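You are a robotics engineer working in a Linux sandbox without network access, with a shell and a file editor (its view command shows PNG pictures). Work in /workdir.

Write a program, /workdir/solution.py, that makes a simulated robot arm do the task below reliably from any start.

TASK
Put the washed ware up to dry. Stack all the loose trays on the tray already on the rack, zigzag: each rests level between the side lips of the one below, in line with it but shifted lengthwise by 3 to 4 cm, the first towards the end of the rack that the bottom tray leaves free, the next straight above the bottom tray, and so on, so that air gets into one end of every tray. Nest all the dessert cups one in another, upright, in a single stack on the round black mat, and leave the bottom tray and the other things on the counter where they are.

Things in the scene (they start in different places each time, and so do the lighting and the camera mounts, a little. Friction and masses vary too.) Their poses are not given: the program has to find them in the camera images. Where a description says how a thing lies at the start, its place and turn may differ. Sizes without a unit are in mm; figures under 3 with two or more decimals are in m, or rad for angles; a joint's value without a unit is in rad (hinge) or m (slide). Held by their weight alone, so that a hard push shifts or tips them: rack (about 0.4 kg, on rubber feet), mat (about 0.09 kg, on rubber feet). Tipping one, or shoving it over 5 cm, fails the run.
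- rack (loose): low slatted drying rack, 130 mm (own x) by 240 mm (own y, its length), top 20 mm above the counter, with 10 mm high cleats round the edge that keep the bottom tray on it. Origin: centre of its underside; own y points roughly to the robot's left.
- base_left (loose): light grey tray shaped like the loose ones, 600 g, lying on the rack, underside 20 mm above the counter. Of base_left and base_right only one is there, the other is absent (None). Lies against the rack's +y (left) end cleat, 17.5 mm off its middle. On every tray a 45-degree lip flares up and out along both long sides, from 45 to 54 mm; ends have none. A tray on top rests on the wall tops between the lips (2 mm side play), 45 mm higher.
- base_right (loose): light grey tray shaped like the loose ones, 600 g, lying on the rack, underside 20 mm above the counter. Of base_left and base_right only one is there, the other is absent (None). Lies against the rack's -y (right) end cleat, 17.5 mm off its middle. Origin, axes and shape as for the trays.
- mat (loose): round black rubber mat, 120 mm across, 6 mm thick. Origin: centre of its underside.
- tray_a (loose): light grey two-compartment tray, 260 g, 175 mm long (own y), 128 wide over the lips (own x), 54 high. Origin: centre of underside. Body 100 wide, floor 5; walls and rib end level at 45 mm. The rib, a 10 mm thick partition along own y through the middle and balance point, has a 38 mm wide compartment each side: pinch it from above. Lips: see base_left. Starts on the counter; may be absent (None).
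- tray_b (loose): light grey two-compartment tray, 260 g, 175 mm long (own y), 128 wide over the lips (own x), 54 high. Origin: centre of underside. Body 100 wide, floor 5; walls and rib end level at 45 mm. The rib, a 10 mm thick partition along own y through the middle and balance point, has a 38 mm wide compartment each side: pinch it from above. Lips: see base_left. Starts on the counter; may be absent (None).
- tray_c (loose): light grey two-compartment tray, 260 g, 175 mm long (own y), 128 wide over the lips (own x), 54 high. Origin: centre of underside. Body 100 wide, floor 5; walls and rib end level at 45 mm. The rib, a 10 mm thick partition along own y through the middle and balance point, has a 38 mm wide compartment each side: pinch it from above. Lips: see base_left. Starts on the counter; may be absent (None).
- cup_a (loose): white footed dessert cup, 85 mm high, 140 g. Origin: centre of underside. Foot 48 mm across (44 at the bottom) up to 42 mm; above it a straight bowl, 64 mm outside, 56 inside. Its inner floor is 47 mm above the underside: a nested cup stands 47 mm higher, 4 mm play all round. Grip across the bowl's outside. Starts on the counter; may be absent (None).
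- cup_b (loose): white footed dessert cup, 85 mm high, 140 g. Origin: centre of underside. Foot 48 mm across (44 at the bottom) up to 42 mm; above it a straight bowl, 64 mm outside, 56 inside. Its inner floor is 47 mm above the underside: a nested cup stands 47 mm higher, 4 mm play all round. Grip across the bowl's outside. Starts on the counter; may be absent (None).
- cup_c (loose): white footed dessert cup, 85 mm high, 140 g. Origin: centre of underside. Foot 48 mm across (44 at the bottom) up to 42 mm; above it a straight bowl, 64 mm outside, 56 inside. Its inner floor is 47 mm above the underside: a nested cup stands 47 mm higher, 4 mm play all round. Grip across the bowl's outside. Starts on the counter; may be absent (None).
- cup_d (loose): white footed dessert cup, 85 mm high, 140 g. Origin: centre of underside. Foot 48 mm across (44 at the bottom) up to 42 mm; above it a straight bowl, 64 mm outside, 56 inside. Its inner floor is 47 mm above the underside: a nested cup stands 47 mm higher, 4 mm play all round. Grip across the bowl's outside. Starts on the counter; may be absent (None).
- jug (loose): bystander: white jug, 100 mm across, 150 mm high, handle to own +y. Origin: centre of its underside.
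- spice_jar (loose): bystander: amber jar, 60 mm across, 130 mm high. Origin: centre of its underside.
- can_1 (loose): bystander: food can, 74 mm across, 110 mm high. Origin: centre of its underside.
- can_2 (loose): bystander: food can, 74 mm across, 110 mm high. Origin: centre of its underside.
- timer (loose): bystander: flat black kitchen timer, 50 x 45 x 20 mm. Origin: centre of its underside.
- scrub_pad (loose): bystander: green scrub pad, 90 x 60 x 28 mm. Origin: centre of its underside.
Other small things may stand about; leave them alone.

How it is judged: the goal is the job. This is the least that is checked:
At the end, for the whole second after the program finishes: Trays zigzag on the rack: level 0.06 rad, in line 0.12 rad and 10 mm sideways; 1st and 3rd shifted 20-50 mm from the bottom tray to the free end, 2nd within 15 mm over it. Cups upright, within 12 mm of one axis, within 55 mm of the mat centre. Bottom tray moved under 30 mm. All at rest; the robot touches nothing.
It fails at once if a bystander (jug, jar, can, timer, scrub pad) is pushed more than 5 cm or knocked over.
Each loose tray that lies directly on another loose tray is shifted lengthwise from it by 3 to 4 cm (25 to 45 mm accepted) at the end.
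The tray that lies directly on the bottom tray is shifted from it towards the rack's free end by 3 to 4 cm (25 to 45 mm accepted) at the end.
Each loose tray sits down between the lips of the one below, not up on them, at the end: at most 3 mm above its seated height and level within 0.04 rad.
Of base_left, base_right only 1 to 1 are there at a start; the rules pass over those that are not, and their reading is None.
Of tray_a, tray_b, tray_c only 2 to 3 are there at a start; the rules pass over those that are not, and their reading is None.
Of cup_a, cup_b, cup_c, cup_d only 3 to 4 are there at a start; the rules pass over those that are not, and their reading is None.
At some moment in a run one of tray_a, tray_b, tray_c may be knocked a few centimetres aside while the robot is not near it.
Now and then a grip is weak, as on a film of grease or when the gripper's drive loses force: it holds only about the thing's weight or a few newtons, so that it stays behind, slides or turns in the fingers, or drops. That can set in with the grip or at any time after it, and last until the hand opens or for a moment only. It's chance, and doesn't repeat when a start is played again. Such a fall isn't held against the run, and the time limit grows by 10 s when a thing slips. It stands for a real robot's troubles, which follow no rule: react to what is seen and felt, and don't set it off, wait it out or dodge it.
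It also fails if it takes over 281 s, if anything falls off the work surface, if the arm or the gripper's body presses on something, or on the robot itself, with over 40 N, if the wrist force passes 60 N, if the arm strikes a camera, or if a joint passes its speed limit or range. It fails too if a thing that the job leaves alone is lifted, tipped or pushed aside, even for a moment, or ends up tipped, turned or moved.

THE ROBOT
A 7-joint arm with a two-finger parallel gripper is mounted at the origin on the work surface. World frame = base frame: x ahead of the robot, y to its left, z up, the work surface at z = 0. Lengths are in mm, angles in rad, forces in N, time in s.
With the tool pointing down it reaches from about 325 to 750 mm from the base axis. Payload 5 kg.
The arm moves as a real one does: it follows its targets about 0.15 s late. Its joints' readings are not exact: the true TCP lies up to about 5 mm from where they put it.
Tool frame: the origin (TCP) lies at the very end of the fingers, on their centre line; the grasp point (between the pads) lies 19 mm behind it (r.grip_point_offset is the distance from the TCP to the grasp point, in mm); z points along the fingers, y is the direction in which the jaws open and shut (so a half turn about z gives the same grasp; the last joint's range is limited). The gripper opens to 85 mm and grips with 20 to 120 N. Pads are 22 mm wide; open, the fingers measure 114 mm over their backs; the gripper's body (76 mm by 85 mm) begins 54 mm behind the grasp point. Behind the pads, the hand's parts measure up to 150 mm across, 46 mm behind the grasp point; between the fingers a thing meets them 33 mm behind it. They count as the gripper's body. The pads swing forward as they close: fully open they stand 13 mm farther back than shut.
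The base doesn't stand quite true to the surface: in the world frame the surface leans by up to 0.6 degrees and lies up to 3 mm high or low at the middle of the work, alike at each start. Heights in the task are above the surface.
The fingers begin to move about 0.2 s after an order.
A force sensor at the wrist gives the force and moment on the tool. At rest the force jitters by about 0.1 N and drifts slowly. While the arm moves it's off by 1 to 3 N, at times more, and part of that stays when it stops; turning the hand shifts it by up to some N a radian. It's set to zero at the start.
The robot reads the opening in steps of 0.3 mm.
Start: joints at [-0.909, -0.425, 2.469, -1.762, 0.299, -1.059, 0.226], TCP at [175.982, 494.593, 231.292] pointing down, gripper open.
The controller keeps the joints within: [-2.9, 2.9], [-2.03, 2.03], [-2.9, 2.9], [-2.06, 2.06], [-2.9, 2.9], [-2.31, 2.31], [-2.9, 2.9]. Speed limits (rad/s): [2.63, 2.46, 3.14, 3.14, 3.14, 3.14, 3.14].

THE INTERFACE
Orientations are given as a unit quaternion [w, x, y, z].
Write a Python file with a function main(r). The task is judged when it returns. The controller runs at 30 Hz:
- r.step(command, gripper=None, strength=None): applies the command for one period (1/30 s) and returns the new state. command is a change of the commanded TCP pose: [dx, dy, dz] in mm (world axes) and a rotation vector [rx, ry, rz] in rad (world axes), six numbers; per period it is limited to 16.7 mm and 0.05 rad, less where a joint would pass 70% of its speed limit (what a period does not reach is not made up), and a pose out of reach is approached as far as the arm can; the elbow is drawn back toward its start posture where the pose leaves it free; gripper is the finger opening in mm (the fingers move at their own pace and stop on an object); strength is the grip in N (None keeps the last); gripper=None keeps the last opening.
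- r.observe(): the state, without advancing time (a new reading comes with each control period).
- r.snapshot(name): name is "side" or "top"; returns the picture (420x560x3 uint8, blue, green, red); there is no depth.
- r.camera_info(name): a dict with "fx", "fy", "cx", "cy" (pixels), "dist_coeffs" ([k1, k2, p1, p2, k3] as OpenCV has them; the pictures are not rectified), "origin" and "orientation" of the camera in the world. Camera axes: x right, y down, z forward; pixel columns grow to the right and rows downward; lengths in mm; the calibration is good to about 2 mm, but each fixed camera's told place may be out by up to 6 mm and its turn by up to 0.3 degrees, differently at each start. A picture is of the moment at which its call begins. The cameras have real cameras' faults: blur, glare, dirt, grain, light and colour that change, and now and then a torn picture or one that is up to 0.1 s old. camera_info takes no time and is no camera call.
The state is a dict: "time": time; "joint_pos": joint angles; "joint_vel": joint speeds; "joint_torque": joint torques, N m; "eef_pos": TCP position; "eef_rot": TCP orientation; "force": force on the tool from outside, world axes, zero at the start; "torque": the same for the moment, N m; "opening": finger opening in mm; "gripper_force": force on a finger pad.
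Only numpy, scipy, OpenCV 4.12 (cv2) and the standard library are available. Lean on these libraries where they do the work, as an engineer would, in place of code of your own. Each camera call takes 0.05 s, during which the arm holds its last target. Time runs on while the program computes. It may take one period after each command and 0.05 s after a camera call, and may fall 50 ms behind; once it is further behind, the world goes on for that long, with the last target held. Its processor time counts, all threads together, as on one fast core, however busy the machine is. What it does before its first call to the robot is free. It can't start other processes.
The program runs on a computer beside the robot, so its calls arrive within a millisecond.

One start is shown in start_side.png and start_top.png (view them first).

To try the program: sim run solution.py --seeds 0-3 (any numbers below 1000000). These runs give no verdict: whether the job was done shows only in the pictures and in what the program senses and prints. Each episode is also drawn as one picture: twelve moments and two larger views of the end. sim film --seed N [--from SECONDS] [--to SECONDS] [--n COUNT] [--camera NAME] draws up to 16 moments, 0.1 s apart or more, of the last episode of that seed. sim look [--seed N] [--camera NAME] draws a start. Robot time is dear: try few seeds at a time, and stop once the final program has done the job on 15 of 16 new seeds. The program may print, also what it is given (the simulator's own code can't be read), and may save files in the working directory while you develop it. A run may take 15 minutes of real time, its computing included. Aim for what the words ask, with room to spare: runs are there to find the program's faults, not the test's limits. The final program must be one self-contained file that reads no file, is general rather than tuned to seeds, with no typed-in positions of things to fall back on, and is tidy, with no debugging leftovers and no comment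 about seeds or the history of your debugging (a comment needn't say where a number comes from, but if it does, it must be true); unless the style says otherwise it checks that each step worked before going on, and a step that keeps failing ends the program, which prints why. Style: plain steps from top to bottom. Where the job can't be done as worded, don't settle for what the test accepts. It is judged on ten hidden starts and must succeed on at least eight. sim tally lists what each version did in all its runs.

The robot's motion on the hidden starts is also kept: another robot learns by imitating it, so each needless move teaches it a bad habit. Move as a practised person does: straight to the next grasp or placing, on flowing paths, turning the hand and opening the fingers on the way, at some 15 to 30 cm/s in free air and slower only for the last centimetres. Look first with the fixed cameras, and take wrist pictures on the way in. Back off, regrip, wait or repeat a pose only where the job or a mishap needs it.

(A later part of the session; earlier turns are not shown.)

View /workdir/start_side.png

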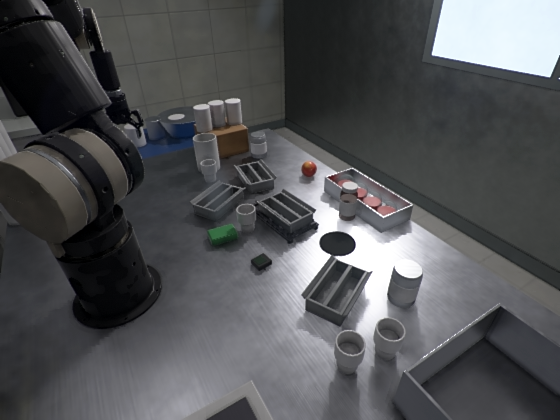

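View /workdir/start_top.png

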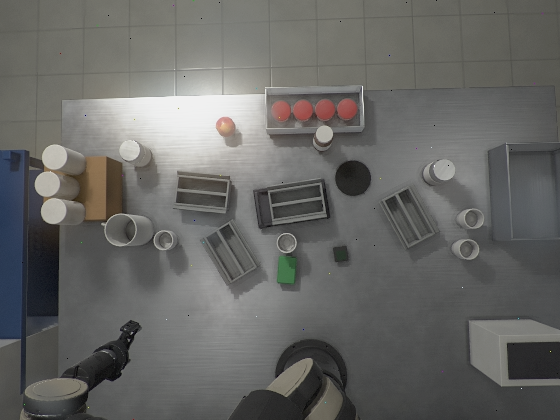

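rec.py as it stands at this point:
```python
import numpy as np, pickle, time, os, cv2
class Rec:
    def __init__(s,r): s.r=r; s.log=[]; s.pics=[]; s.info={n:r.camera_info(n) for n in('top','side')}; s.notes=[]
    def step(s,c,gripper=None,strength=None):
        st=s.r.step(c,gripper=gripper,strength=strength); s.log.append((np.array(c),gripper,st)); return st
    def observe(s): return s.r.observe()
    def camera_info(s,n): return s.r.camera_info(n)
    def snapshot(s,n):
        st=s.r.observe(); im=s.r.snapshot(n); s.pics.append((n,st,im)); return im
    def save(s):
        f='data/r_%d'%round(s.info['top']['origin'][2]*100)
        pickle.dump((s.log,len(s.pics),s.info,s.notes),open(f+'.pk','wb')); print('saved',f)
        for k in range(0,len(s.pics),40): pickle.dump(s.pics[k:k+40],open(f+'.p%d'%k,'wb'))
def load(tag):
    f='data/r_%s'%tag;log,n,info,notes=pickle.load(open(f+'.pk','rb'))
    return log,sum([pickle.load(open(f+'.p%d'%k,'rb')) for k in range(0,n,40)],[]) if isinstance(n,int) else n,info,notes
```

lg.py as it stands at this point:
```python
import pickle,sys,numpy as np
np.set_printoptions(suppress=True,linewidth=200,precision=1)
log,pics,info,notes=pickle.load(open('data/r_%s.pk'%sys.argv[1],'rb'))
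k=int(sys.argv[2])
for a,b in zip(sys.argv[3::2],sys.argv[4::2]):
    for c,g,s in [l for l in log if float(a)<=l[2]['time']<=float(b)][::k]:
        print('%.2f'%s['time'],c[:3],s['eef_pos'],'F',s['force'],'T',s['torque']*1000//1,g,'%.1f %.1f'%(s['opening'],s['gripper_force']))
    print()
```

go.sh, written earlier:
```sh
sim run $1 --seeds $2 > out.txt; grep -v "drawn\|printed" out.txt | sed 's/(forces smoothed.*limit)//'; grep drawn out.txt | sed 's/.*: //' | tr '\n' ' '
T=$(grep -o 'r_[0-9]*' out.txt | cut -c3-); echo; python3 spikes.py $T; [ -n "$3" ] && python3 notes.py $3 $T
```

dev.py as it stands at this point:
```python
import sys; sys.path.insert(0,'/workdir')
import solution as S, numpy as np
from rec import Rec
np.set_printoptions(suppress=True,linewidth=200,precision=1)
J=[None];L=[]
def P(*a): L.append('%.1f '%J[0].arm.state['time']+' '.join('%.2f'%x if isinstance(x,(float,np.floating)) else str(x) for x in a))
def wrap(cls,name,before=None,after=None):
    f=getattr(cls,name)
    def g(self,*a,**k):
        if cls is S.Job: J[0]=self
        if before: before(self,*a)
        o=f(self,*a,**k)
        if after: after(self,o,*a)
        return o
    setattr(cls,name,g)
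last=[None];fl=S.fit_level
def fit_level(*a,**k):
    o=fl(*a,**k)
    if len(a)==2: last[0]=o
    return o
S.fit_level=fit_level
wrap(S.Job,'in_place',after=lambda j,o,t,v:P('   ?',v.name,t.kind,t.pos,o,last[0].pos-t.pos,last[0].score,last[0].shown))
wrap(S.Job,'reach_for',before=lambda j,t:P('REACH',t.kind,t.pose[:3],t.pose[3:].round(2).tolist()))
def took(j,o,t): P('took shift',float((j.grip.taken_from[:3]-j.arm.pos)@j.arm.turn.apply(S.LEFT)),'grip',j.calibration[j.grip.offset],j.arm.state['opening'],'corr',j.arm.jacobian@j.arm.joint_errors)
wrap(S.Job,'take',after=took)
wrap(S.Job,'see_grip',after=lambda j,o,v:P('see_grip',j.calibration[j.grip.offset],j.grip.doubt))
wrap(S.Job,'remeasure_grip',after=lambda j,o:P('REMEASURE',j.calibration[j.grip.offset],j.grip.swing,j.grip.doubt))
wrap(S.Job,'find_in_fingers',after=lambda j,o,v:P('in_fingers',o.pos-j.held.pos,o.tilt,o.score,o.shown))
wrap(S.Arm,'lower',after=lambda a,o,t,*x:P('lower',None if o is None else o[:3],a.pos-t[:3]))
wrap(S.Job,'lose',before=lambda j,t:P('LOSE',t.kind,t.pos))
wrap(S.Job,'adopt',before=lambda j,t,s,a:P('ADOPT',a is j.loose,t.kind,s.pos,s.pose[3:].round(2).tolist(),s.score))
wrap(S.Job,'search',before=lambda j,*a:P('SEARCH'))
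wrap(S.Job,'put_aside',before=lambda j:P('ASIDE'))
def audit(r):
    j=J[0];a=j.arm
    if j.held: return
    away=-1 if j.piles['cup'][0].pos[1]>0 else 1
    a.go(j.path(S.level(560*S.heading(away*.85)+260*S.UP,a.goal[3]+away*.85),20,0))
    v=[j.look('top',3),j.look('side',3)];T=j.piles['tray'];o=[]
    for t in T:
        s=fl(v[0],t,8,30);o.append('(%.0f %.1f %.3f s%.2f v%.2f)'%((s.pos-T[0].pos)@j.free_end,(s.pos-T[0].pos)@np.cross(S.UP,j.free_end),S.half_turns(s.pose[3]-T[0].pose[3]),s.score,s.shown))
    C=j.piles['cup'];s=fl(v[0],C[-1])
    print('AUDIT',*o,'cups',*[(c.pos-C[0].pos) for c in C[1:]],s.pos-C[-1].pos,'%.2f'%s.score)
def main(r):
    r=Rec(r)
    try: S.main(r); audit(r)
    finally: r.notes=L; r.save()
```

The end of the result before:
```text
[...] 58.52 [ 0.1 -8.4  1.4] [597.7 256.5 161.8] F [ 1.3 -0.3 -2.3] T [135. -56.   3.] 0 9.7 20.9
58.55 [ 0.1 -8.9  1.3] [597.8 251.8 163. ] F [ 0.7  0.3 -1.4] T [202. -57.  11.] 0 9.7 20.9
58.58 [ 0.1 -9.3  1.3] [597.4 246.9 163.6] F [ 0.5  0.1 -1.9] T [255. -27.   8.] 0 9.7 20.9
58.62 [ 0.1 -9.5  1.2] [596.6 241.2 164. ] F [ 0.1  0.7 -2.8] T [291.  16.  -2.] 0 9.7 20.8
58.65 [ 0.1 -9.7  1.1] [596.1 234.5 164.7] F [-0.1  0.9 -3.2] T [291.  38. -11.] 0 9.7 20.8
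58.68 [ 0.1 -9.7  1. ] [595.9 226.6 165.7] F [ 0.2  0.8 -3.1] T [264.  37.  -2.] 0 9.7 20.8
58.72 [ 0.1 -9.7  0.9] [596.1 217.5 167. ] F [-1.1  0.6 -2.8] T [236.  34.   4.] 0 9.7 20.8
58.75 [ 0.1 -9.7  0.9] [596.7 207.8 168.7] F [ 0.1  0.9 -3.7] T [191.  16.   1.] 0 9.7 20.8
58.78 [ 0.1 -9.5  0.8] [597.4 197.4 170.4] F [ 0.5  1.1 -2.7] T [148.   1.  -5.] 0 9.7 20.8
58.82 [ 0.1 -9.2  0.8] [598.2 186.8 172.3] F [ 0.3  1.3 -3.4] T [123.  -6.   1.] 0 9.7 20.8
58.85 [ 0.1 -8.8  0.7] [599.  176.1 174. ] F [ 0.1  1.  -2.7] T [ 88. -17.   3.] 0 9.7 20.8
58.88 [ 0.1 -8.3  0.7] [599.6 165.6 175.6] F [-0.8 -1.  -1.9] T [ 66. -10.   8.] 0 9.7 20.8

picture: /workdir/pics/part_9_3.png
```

```bash
cd /workdir && sed -i 's/s=fl(v\[0\],t,8,30)/s=fl(v[0],t,6,30 if t is T[-1] else 12)/' dev.py && cat > inj.py <<'E'
import sys; sys.path.insert(0,'/workdir')
import dev,numpy as np
from dev import S,J,P
from rec import Rec
KIND,NTH='cup',(0,1,2)
class Inj(Rec):
    def __init__(s,r):
        super().__init__(r);s.rng=np.random.default_rng(int(s.info['top']['origin'][2]*100)+7);s.n=-1;s.cur=None;s.until=-1
        s.at={k:s.rng.uniform(.1,1.0) for k in NTH};s.t=0
    def step(s,c,gripper=None,strength=None):
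        j=J[0]
        if j and j.grip and j.held.kind==KIND:
            if j.grip is not s.cur: s.cur=j.grip;s.n+=1
            seat=j.seat(KIND);u=1-S.gap(j.arm.pos,seat)/S.gap(j.grip.taken_from,seat)
            if s.n in s.at and u>s.at[s.n]:
                del s.at[s.n];s.until=s.t+.25;P('INJECT',u,j.arm.pos,j.arm.speed());s.w=S.GRIP_WIDTH[KIND]+2
        if s.t<s.until and gripper==0: gripper=s.w
        st=super().step(c,gripper,strength);s.t=st['time'];return st
def main(r):
    r=Inj(r)
    try: S.main(r); dev.audit(r)
    finally: r.notes=dev.L; r.save()
E
bash go.sh inj.py 6-9 x | grep -v "lower None\|took\|REACH"
```

```text
seed 6: stopped at 14.42 s: the force at the wrist passed 60 N (14.42 s, 0.32 s of it while the program computed)
  peaks : {'wrist_N': 63.06, 'joint_speed': 0.67}
    8.1 s: the cup slipped out of the fingers
    saved data/r_134660
seed 7: ran (73.59 s, 0.51 s of it while the program computed)
  peaks : {'wrist_N': 17.44, 'joint_speed': 0.67}
    9.9 s: the cup slipped out of the fingers
    26.6 s: the cup slipped out of the fingers
    Done: 3 cups nested, 2 trays stacked.
    AUDIT (0 0.0 0.000 s0.00 v0.00) (36 0.9 0.006 s0.98 v0.24) (2 1.5 0.000 s0.99 v1.00) cups [-3.8  0.4  6.2] [-3.8  0.7 53. ] [ -2.6  -0.6 100.1] [ 0.2 -0.2  0. ] 0.84
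    saved data/r_135686
seed 8: stopped at 9.14 s: the force at the wrist passed 60 N (9.14 s, 0.33 s of it while the program computed)
  peaks : {'wrist_N': 60.02, 'joint_speed': 0.67}
    saved data/r_138276
seed 9: stopped at 8.47 s: the force at the wrist passed 60 N (8.47 s, 0.28 s of it while the program computed)
  peaks : {'wrist_N': 66.46, 'joint_speed': 0.67}
    saved data/r_136542
4 run
/workdir/pics/film_39_6.png /workdir/pics/film_39_7.png /workdir/pics/film_39_8.png /workdir/pics/film_39_9.png 
134660: 7.0:24N/0.66(v2) 11.3:26N/0.93(v3) 14.3:64N/5.75(v89) 
135686: 6.6:14N/0.65(v6) 8.6:4N/0.58(v45) 17.9:13N/0.44(v5) 19.1:21N/0.81(v57) 23.2:24N/0.68(v1) 34.1:11N/0.33(v3) 40.0:18N/0.72(v4) 43.8:8N/0.39(v7) 49.1:10N/0.38(v7) 54.7:6N/1.14(v2) 59.0:2N/0.50(v4) 63.5:10N/0.42(v1) 67.5:4N/0.30(v4) 
138276: 6.5:16N/0.76(v6) 8.5:59N/3.86(v23) 
136542: 6.9:10N/0.57(v2) 8.4:88N/5.16(v99) 
134660 7.3 z47 op 64.68 62.327999999999996 [18.5 18.7 22.9 22.7 12.2  6.1  2.7  1.2  1.2  3.2  2.1  2.6  3.5  3.9  3.8  0. ] [14.2 13.2 -0.  -1.5 -0.9 -0.4 -0.5 -0.5 -0.4 -0.6 -1.2 -1.6]
135686 8.7 z85 op 5.585999999999999 5.585999999999999 [ 0.   3.4 20.6 24.5 22.9 22.7 22.7 22.7 22.7 22.7 22.7 22.7 22.7 22.7 22.7 22.7] [ 0.1 -1.6  0.4 -2.6 -0.9 -1.3 -1.7 -1.5 -1.9 -1.8 -1.6 -1.8]
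135686 54.9 z19 op 9.701999999999998 9.701999999999998 [ 0.9  1.4 19.4 19.3 20.1 20.1 20.1 19.6 19.3 19.7 19.8 19.3 19.3 19.3 19.3 19.3] [ 0.4 -0.3 -1.8 -2.7 -2.9 -2.7 -3.5 -3.9 -4.3 -4.6 -4.9 -4.8]
== 134660
7.7 LOSE cup [ 347.8 -388.6    1.4]
8.1 SEARCH
8.1 ADOPT True cup [ 347.8 -388.6    1.4] [0.0, 0.0, 0.0] 0.81
13.9 INJECT 0.87 [545.7  78.2 112. ] 163.86
== 135686
7.8 INJECT 0.62 [ 571.3 -295.6  103.6] 114.47
8.4 in_fingers [ -7.4   7.3 -13.7] 0.07 0.39 0.71
8.4 REMEASURE [-11.1   0.  -59.1] 0.07 3.00
9.5 LOSE cup [ 601.3 -261.2   10. ]
9.9 SEARCH
13.4 ADOPT True cup [ 615.2 -243.2    2.3] [0.0, 0.0, 0.0] 0.71
18.8 INJECT 0.52 [ 607.6 -254.3  103.1] 63.84
18.8 see_grip [ -0.1   0.  -44.1] 0.00
19.3 lower [-3.5 -1.5 19.5] [-0.   1.3 22.8]
19.3 in_fingers [ -0.4   0.4 -24. ] 0.02 0.66 0.67
19.3 REMEASURE [ -0.5   0.  -68.1] -0.00 3.00
24.4 INJECT 0.49 [ 477.  -279.5  151.9] 228.41
25.3 in_fingers [  1.5  -1.4 -26.6] 0.01 0.24 0.84
25.3 REMEASURE [ -1.2  -0.1 -44.8] 0.00 36
26.2 LOSE cup [ 595.8 -257.    10. ]
26.6 SEARCH
30.1 ADOPT True cup [ 510.6 -263.1    1.9] [0.0, 0.0, 0.0] 0.65
34.2 LOSE tray [582.6 322.7   1.3]
37.6 see_grip [  0.7  -0.  -44.6] 0.00
40.0 lower [-1.2  0.7 13.9] [ 0.  -0.1 -0.1]
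45.4 in_fingers [ 8.6 -6.8  3.2] 0.19 0.45 0.64
45.4 see_grip [  0.4  -0.2 -45.3] 36
45.9 in_fingers [ 5.3 -5.2  2.6] 0.12 0.41 0.66
45.9 REMEASURE [  7.9  -0.2 -42.8] -0.12 3.00
49.1 lower [0.4 0.4 7.6] [0.2 0.3 2.5]
49.6 SEARCH
49.6 ADOPT True tray [537.  300.9   1.2] [2.35, 0.0, 0.0] 0.99
57.3 see_grip [  2.2   0.2 -17. ] 0.00
59.0 lower [-0.1  0.8  3.4] [0.2 0.2 1. ]
65.7 see_grip [ -0.2   0.2 -18.1] 0.00
67.4 lower [-1.   0.5  5.8] [ 0.1 -0.   1.3]
== 138276
7.6 INJECT 0.48 [ 555.8 -333.8  113.3] 146.14
8.3 in_fingers [ 7.6 -9.4  0.3] 0.29 0.47 0.63
8.3 REMEASURE [ 11.5  -0.  -45.3] -0.29 3.00
== 136542
7.8 INJECT 0.20 [ 563.8 -395.   106.5] 247.50
```

```bash
cd /workdir && python3 lg.py 134660 1 13.8 14.5 | cut -c1-130;python3 lg.py 138276 2 7.6 9.2 | cut -c1-130; python3 lg.py 136542 1 7.8 8.5 | cut -c1-130; sim film --seed 9 --from 7.7 --to 8.45 --n 8 --camera side;  sim film --seed 8 --from 7.7 --to 9.1 --n 8 --camera side; sim film --seed 6 --from 13.7 --to 14.4 --n 8 --camera side
```

```text
13.82 [ 0.8  8.7 -0.8] [543.7  59.5 114.1] F [ 1.  -0.4 -0.4] T [-32. -15.  36.] 0 62.0 25.4
13.85 [ 0.7  8.2 -0.8] [544.9  69.1 113.1] F [ 1.1 -1.2 -0.8] T [-28. -22.  33.] 0 62.0 25.4
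13.88 [ 0.6  7.5 -0.8] [545.9  78.5 112.2] F [ 0.3 -1.4 -0.8] T [-16. -15.  30.] 0 62.0 25.4
13.92 [ 0.4  6.9 -0.8] [546.7  87.7 111.2] F [-0.2 -1.1 -1.7] T [  2. -24.  36.] 66 62.0 25.4
13.95 [ 0.4  6.3 -0.8] [547.3  96.6 110.2] F [-0.1 -0.5 -1.5] T [  6. -11.  25.] 66 62.0 25.4
13.98 [ 0.3  5.7 -0.9] [547.8 105.  109.3] F [-0.2  0.8 -1.9] T [ 13. -18.  29.] 66 62.0 25.4
14.02 [ 0.2  5.1 -1.2] [548.2 113.  108.3] F [ 0.1 -0.5 -2.1] T [ 23. -17.  36.] 66 62.0 25.4
14.05 [ 0.2  4.5 -1.5] [548.5 120.2 107.4] F [ 0.4 -0.3 -1.4] T [ 26. -13.  27.] 66 62.0 25.4
14.08 [ 0.1  3.8 -1.8] [548.8 126.9 106.4] F [-0.3 -0.3 -2.1] T [ 29. -19.  21.] 66 62.0 25.4
14.12 [ 0.1  3.2 -2.1] [549.  132.8 105.4] F [-0.5 -0.1  1.4] T [16. -2. 32.] 66 65.3 0.0
14.15 [ 0.1  2.5 -2.4] [549.5 137.8 104.3] F [0.2 0.4 1.1] T [41. -3. 31.] 66 65.9 0.0
14.18 [ 0.1  1.9 -2.5] [550.  142.1 103. ] F [0.4 0.1 0.6] T [ 29. -10.  30.] 0 65.9 0.0
14.22 [ 0.   1.4 -2.6] [550.5 145.5 101.5] F [0.  0.1 1.1] T [21.  3. 33.] 0 65.9 0.0
14.25 [ 0.   1.  -2.5] [551.  148.1  99.7] F [ 0.3 -1.   0.2] T [-10.  -6.  26.] 0 65.9 0.0
14.28 [ 0.   0.7 -2.3] [551.4 150.1  97.8] F [ 1.8  0.7 10.4] T [ 489. -610.  -34.] 0 66.2 5.3
14.32 [ 0.1  0.4 -1.9] [552.3 151.7  95.9] F [ 7.9  2.9 32.4] T [ 1541. -2092.  -193.] 0 66.2 15.5
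14.35 [ 0.   0.3 -1.5] [553.9 153.6  94.3] F [13.2  5.  47.4] T [ 2548. -3263.  -298.] 0 66.2 23.1
14.38 [-0.1  0.1 -1.1] [555.7 155.5  92.8] F [17.7  8.4 60.9] T [ 3604. -4463.  -399.] 0 65.6 30.0

7.60 [ 5.9 -2.2 -0.2] [ 563.3 -335.2  112.1] F [ 0.2  1.4 -0.7] T [-15.  -5. -11.] 66 64.4 22.5
7.67 [ 4.8 -1.8 -0.6] [ 577.2 -337.6  108.8] F [ 0.1  1.4 -1.3] T [ -7. -38.  -8.] 66 64.4 22.5
7.73 [ 3.6 -1.3 -1.4] [ 589.4 -339.7  105.5] F [ 0.6  1.7 -1.2] T [-11. -38. -14.] 66 64.4 22.5
7.80 [ 2.4 -0.9 -2.1] [ 599.7 -341.7  102.8] F [0.9 1.8 0.9] T [ -7. -35.  -7.] 66 65.9 0.0
7.87 [ 1.3 -0.5 -2.4] [ 608.  -343.8  100.1] F [0.6 1.8 0.4] T [-21. -29.  -6.] 0 65.9 0.0
7.93 [ 0.6 -0.4 -1.9] [ 614.1 -345.2   96.9] F [0.6 0.9 0.1] T [-20. -34.  -5.] 0 65.9 0.0
8.00 [ 0.2 -0.3 -1.1] [ 618.  -346.1   93. ] F [0.5 1.7 0.4] T [  9. -40.  -4.] 0 65.9 0.0
8.07 [ 0.  -0.2 -0.3] [ 619.2 -347.7   89.2] F [ 0.6  1.7 -0.6] T [ 12. -29.   4.] 0 62.6 0.0
8.13 [ 0.  -0.1 -0. ] [ 618.8 -349.6   86.3] F [-0.3  1.3 -0.5] T [ -9.  -1. -13.] 0 52.9 0.0
8.20 [ 0.1 -0.  -0. ] [ 618.4 -351.4   85.3] F [ 0.   0.8 -0. ] T [-21.   4.  -5.] 0 42.9 0.0
8.27 [ 0.1  0.1 -0. ] [ 618.3 -352.6   85.5] F [ 0.3  1.2 -0.3] T [-26.  -7. -13.] 0 32.9 0.0
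8.48 [ 0.1  0.1 -0.1] [ 619.6 -352.4   86. ] F [-0.5  2.1  4.7] T [135.  98.   5.] 0 4.7 19.3
8.55 [ 0.   0.1 -0.2] [ 620.  -352.1   85.9] F [-2.9  2.  10.6] T [128. 556.  24.] 0 4.7 19.6
8.62 [-0.   0.1 -0.4] [ 620.1 -352.6   86.1] F [-0.8  2.4  4.2] T [248. 155.  16.] 0 4.7 19.2
8.68 [ 0.   0.1 -0.6] [ 619.5 -354.2   86.8] F [ 0.7  2.4 -0.7] T [ 76. -78.  -5.] 0 4.7 18.1
8.75 [ 0.1  0.2 -0.8] [ 619.  -356.1   88.1] F [-0.3  2.3 -1.6] T [-56.  49.   0.] 0 4.7 18.2
8.82 [ 0.1  0.3 -0.9] [ 619.3 -357.4   89.2] F [ 0.2  2.3 -1.7] T [-53.  20.  -4.] 0 4.7 18.2
8.88 [ 0.  -0.  -0.5] [ 619.9 -358.4   88.7] F [ 1.   1.6 -0.9] T [-105.  -19.   -4.] 0 4.7 18.2
8.95 [ 0.  -0.  -0.4] [ 620.1 -358.6   86.6] F [-14.   -3.3  40. ] T [-175. 3336.  368.] 0 4.7 22.4
9.02 [ 0.  -0.  -0.4] [ 619.3 -359.    83.9] F [-14.6  -5.3  50.6] T [-153. 3609.  642.] 0 4.7 25.1
9.08 [ 0.1  0.4 -0.5] [ 619.6 -360.3   82.2] F [-15.3  -5.9  56.9] T [ -18. 3789.  728.] 0 4.7 27.5

7.82 [-0.3  8.6  0. ] [ 562.8 -388.9  106.4] F [-0.2 -0.3 -2.3] T [-61.   2.  11.] 66 63.5 22.1
7.85 [-0.3  8.6 -0. ] [ 562.4 -381.7  106.3] F [-0.  -0.2 -2.9] T [-46.   7.   9.] 66 63.5 22.1
7.88 [-0.3  8.4 -0. ] [ 562.  -373.9  106.1] F [-1.3 -0.6 -2.9] T [-23.   5.  15.] 66 63.5 22.1
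7.92 [-0.3  7.9 -0. ] [ 561.6 -365.9  106.1] F [-1.1 -0.7 -2.5] T [-12.   3.  19.] 66 63.5 22.1
7.95 [-0.2  7.3 -0. ] [ 561.3 -357.8  106.3] F [-0.4 -0.2 -2. ] T [12.  8.  6.] 66 63.5 22.1
7.98 [-0.2  6.7 -0.1] [ 560.9 -349.8  106.6] F [-0.5  0.3 -2.2] T [30. -5.  9.] 66 63.5 22.1
8.02 [-0.2  6.1 -0.2] [ 560.6 -342.1  107.1] F [-0.3  0.  -0.7] T [19.  4. 15.] 66 65.6 0.0
8.05 [-0.2  5.5 -0.4] [ 560.4 -334.9  107.6] F [ 0.4  0.3 -0.6] T [33. -5.  3.] 66 65.9 0.0
8.08 [-0.2  5.  -0.6] [ 560.2 -328.1  108. ] F [ 0.3  0.5 -0.1] T [23.  4. 16.] 0 65.9 0.0
8.12 [-0.1  4.4 -1. ] [ 560.1 -321.7  108.4] F [-1.1  0.2  0.2] T [31. -8. 13.] 0 65.9 0.0
8.15 [-0.1  3.8 -1.4] [ 560.  -315.7  108.6] F [-0.3  0.4 -0.1] T [31. -6. 16.] 0 65.9 0.0
8.18 [-0.1  3.2 -1.8] [ 560.  -310.3  108.4] F [-0.4 -0.4 -0.3] T [32.  9. 15.] 0 65.9 0.0
8.22 [-0.1  2.5 -2.1] [ 560.  -305.3  108. ] F [ 0.6 -0.  -0. ] T [19. -4. 22.] 0 65.9 0.0
8.25 [-0.1  1.9 -2.4] [ 559.9 -300.7  107.1] F [ 0.3 -0.5  0.9] T [22. -9.  9.] 0 65.9 0.0
8.28 [-0.   1.4 -2.5] [ 559.8 -296.5  105.8] F [-0.3 -0.2  0. ] T [48.  1. 13.] 0 62.6 0.0
8.32 [-0.   1.  -2.4] [ 559.7 -293.1  104.1] F [-0.9  0.1  0.6] T [42.  7. 18.] 0 57.9 0.0
8.35 [-0.   0.9 -2.5] [ 559.9 -290.4  102.1] F [-0.9  0.1 -0.1] T [27. -4. 19.] 0 52.9 0.0
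8.38 [-0.   0.7 -2. ] [ 560.1 -288.1   99.7] F [-0.4 -0.1 -0.1] T [17. -6. 18.] 0 47.9 0.0
8.42 [-0.1  0.5 -1.6] [ 560.2 -286.    96.9] F [-0.7  0.2 -0.5] T [ 15. -13.  12.] 0 42.9 0.0
8.45 [-0.1  0.4 -1.2] [ 559.9 -284.5   94.1] F [-21.1   9.3  84.9] T [ 239. 5131. -499.] 0 37.9 43.3

picture: /workdir/pics/part_10_9.png
picture: /workdir/pics/part_11_8.png
picture: /workdir/pics/part_12_6.png
```

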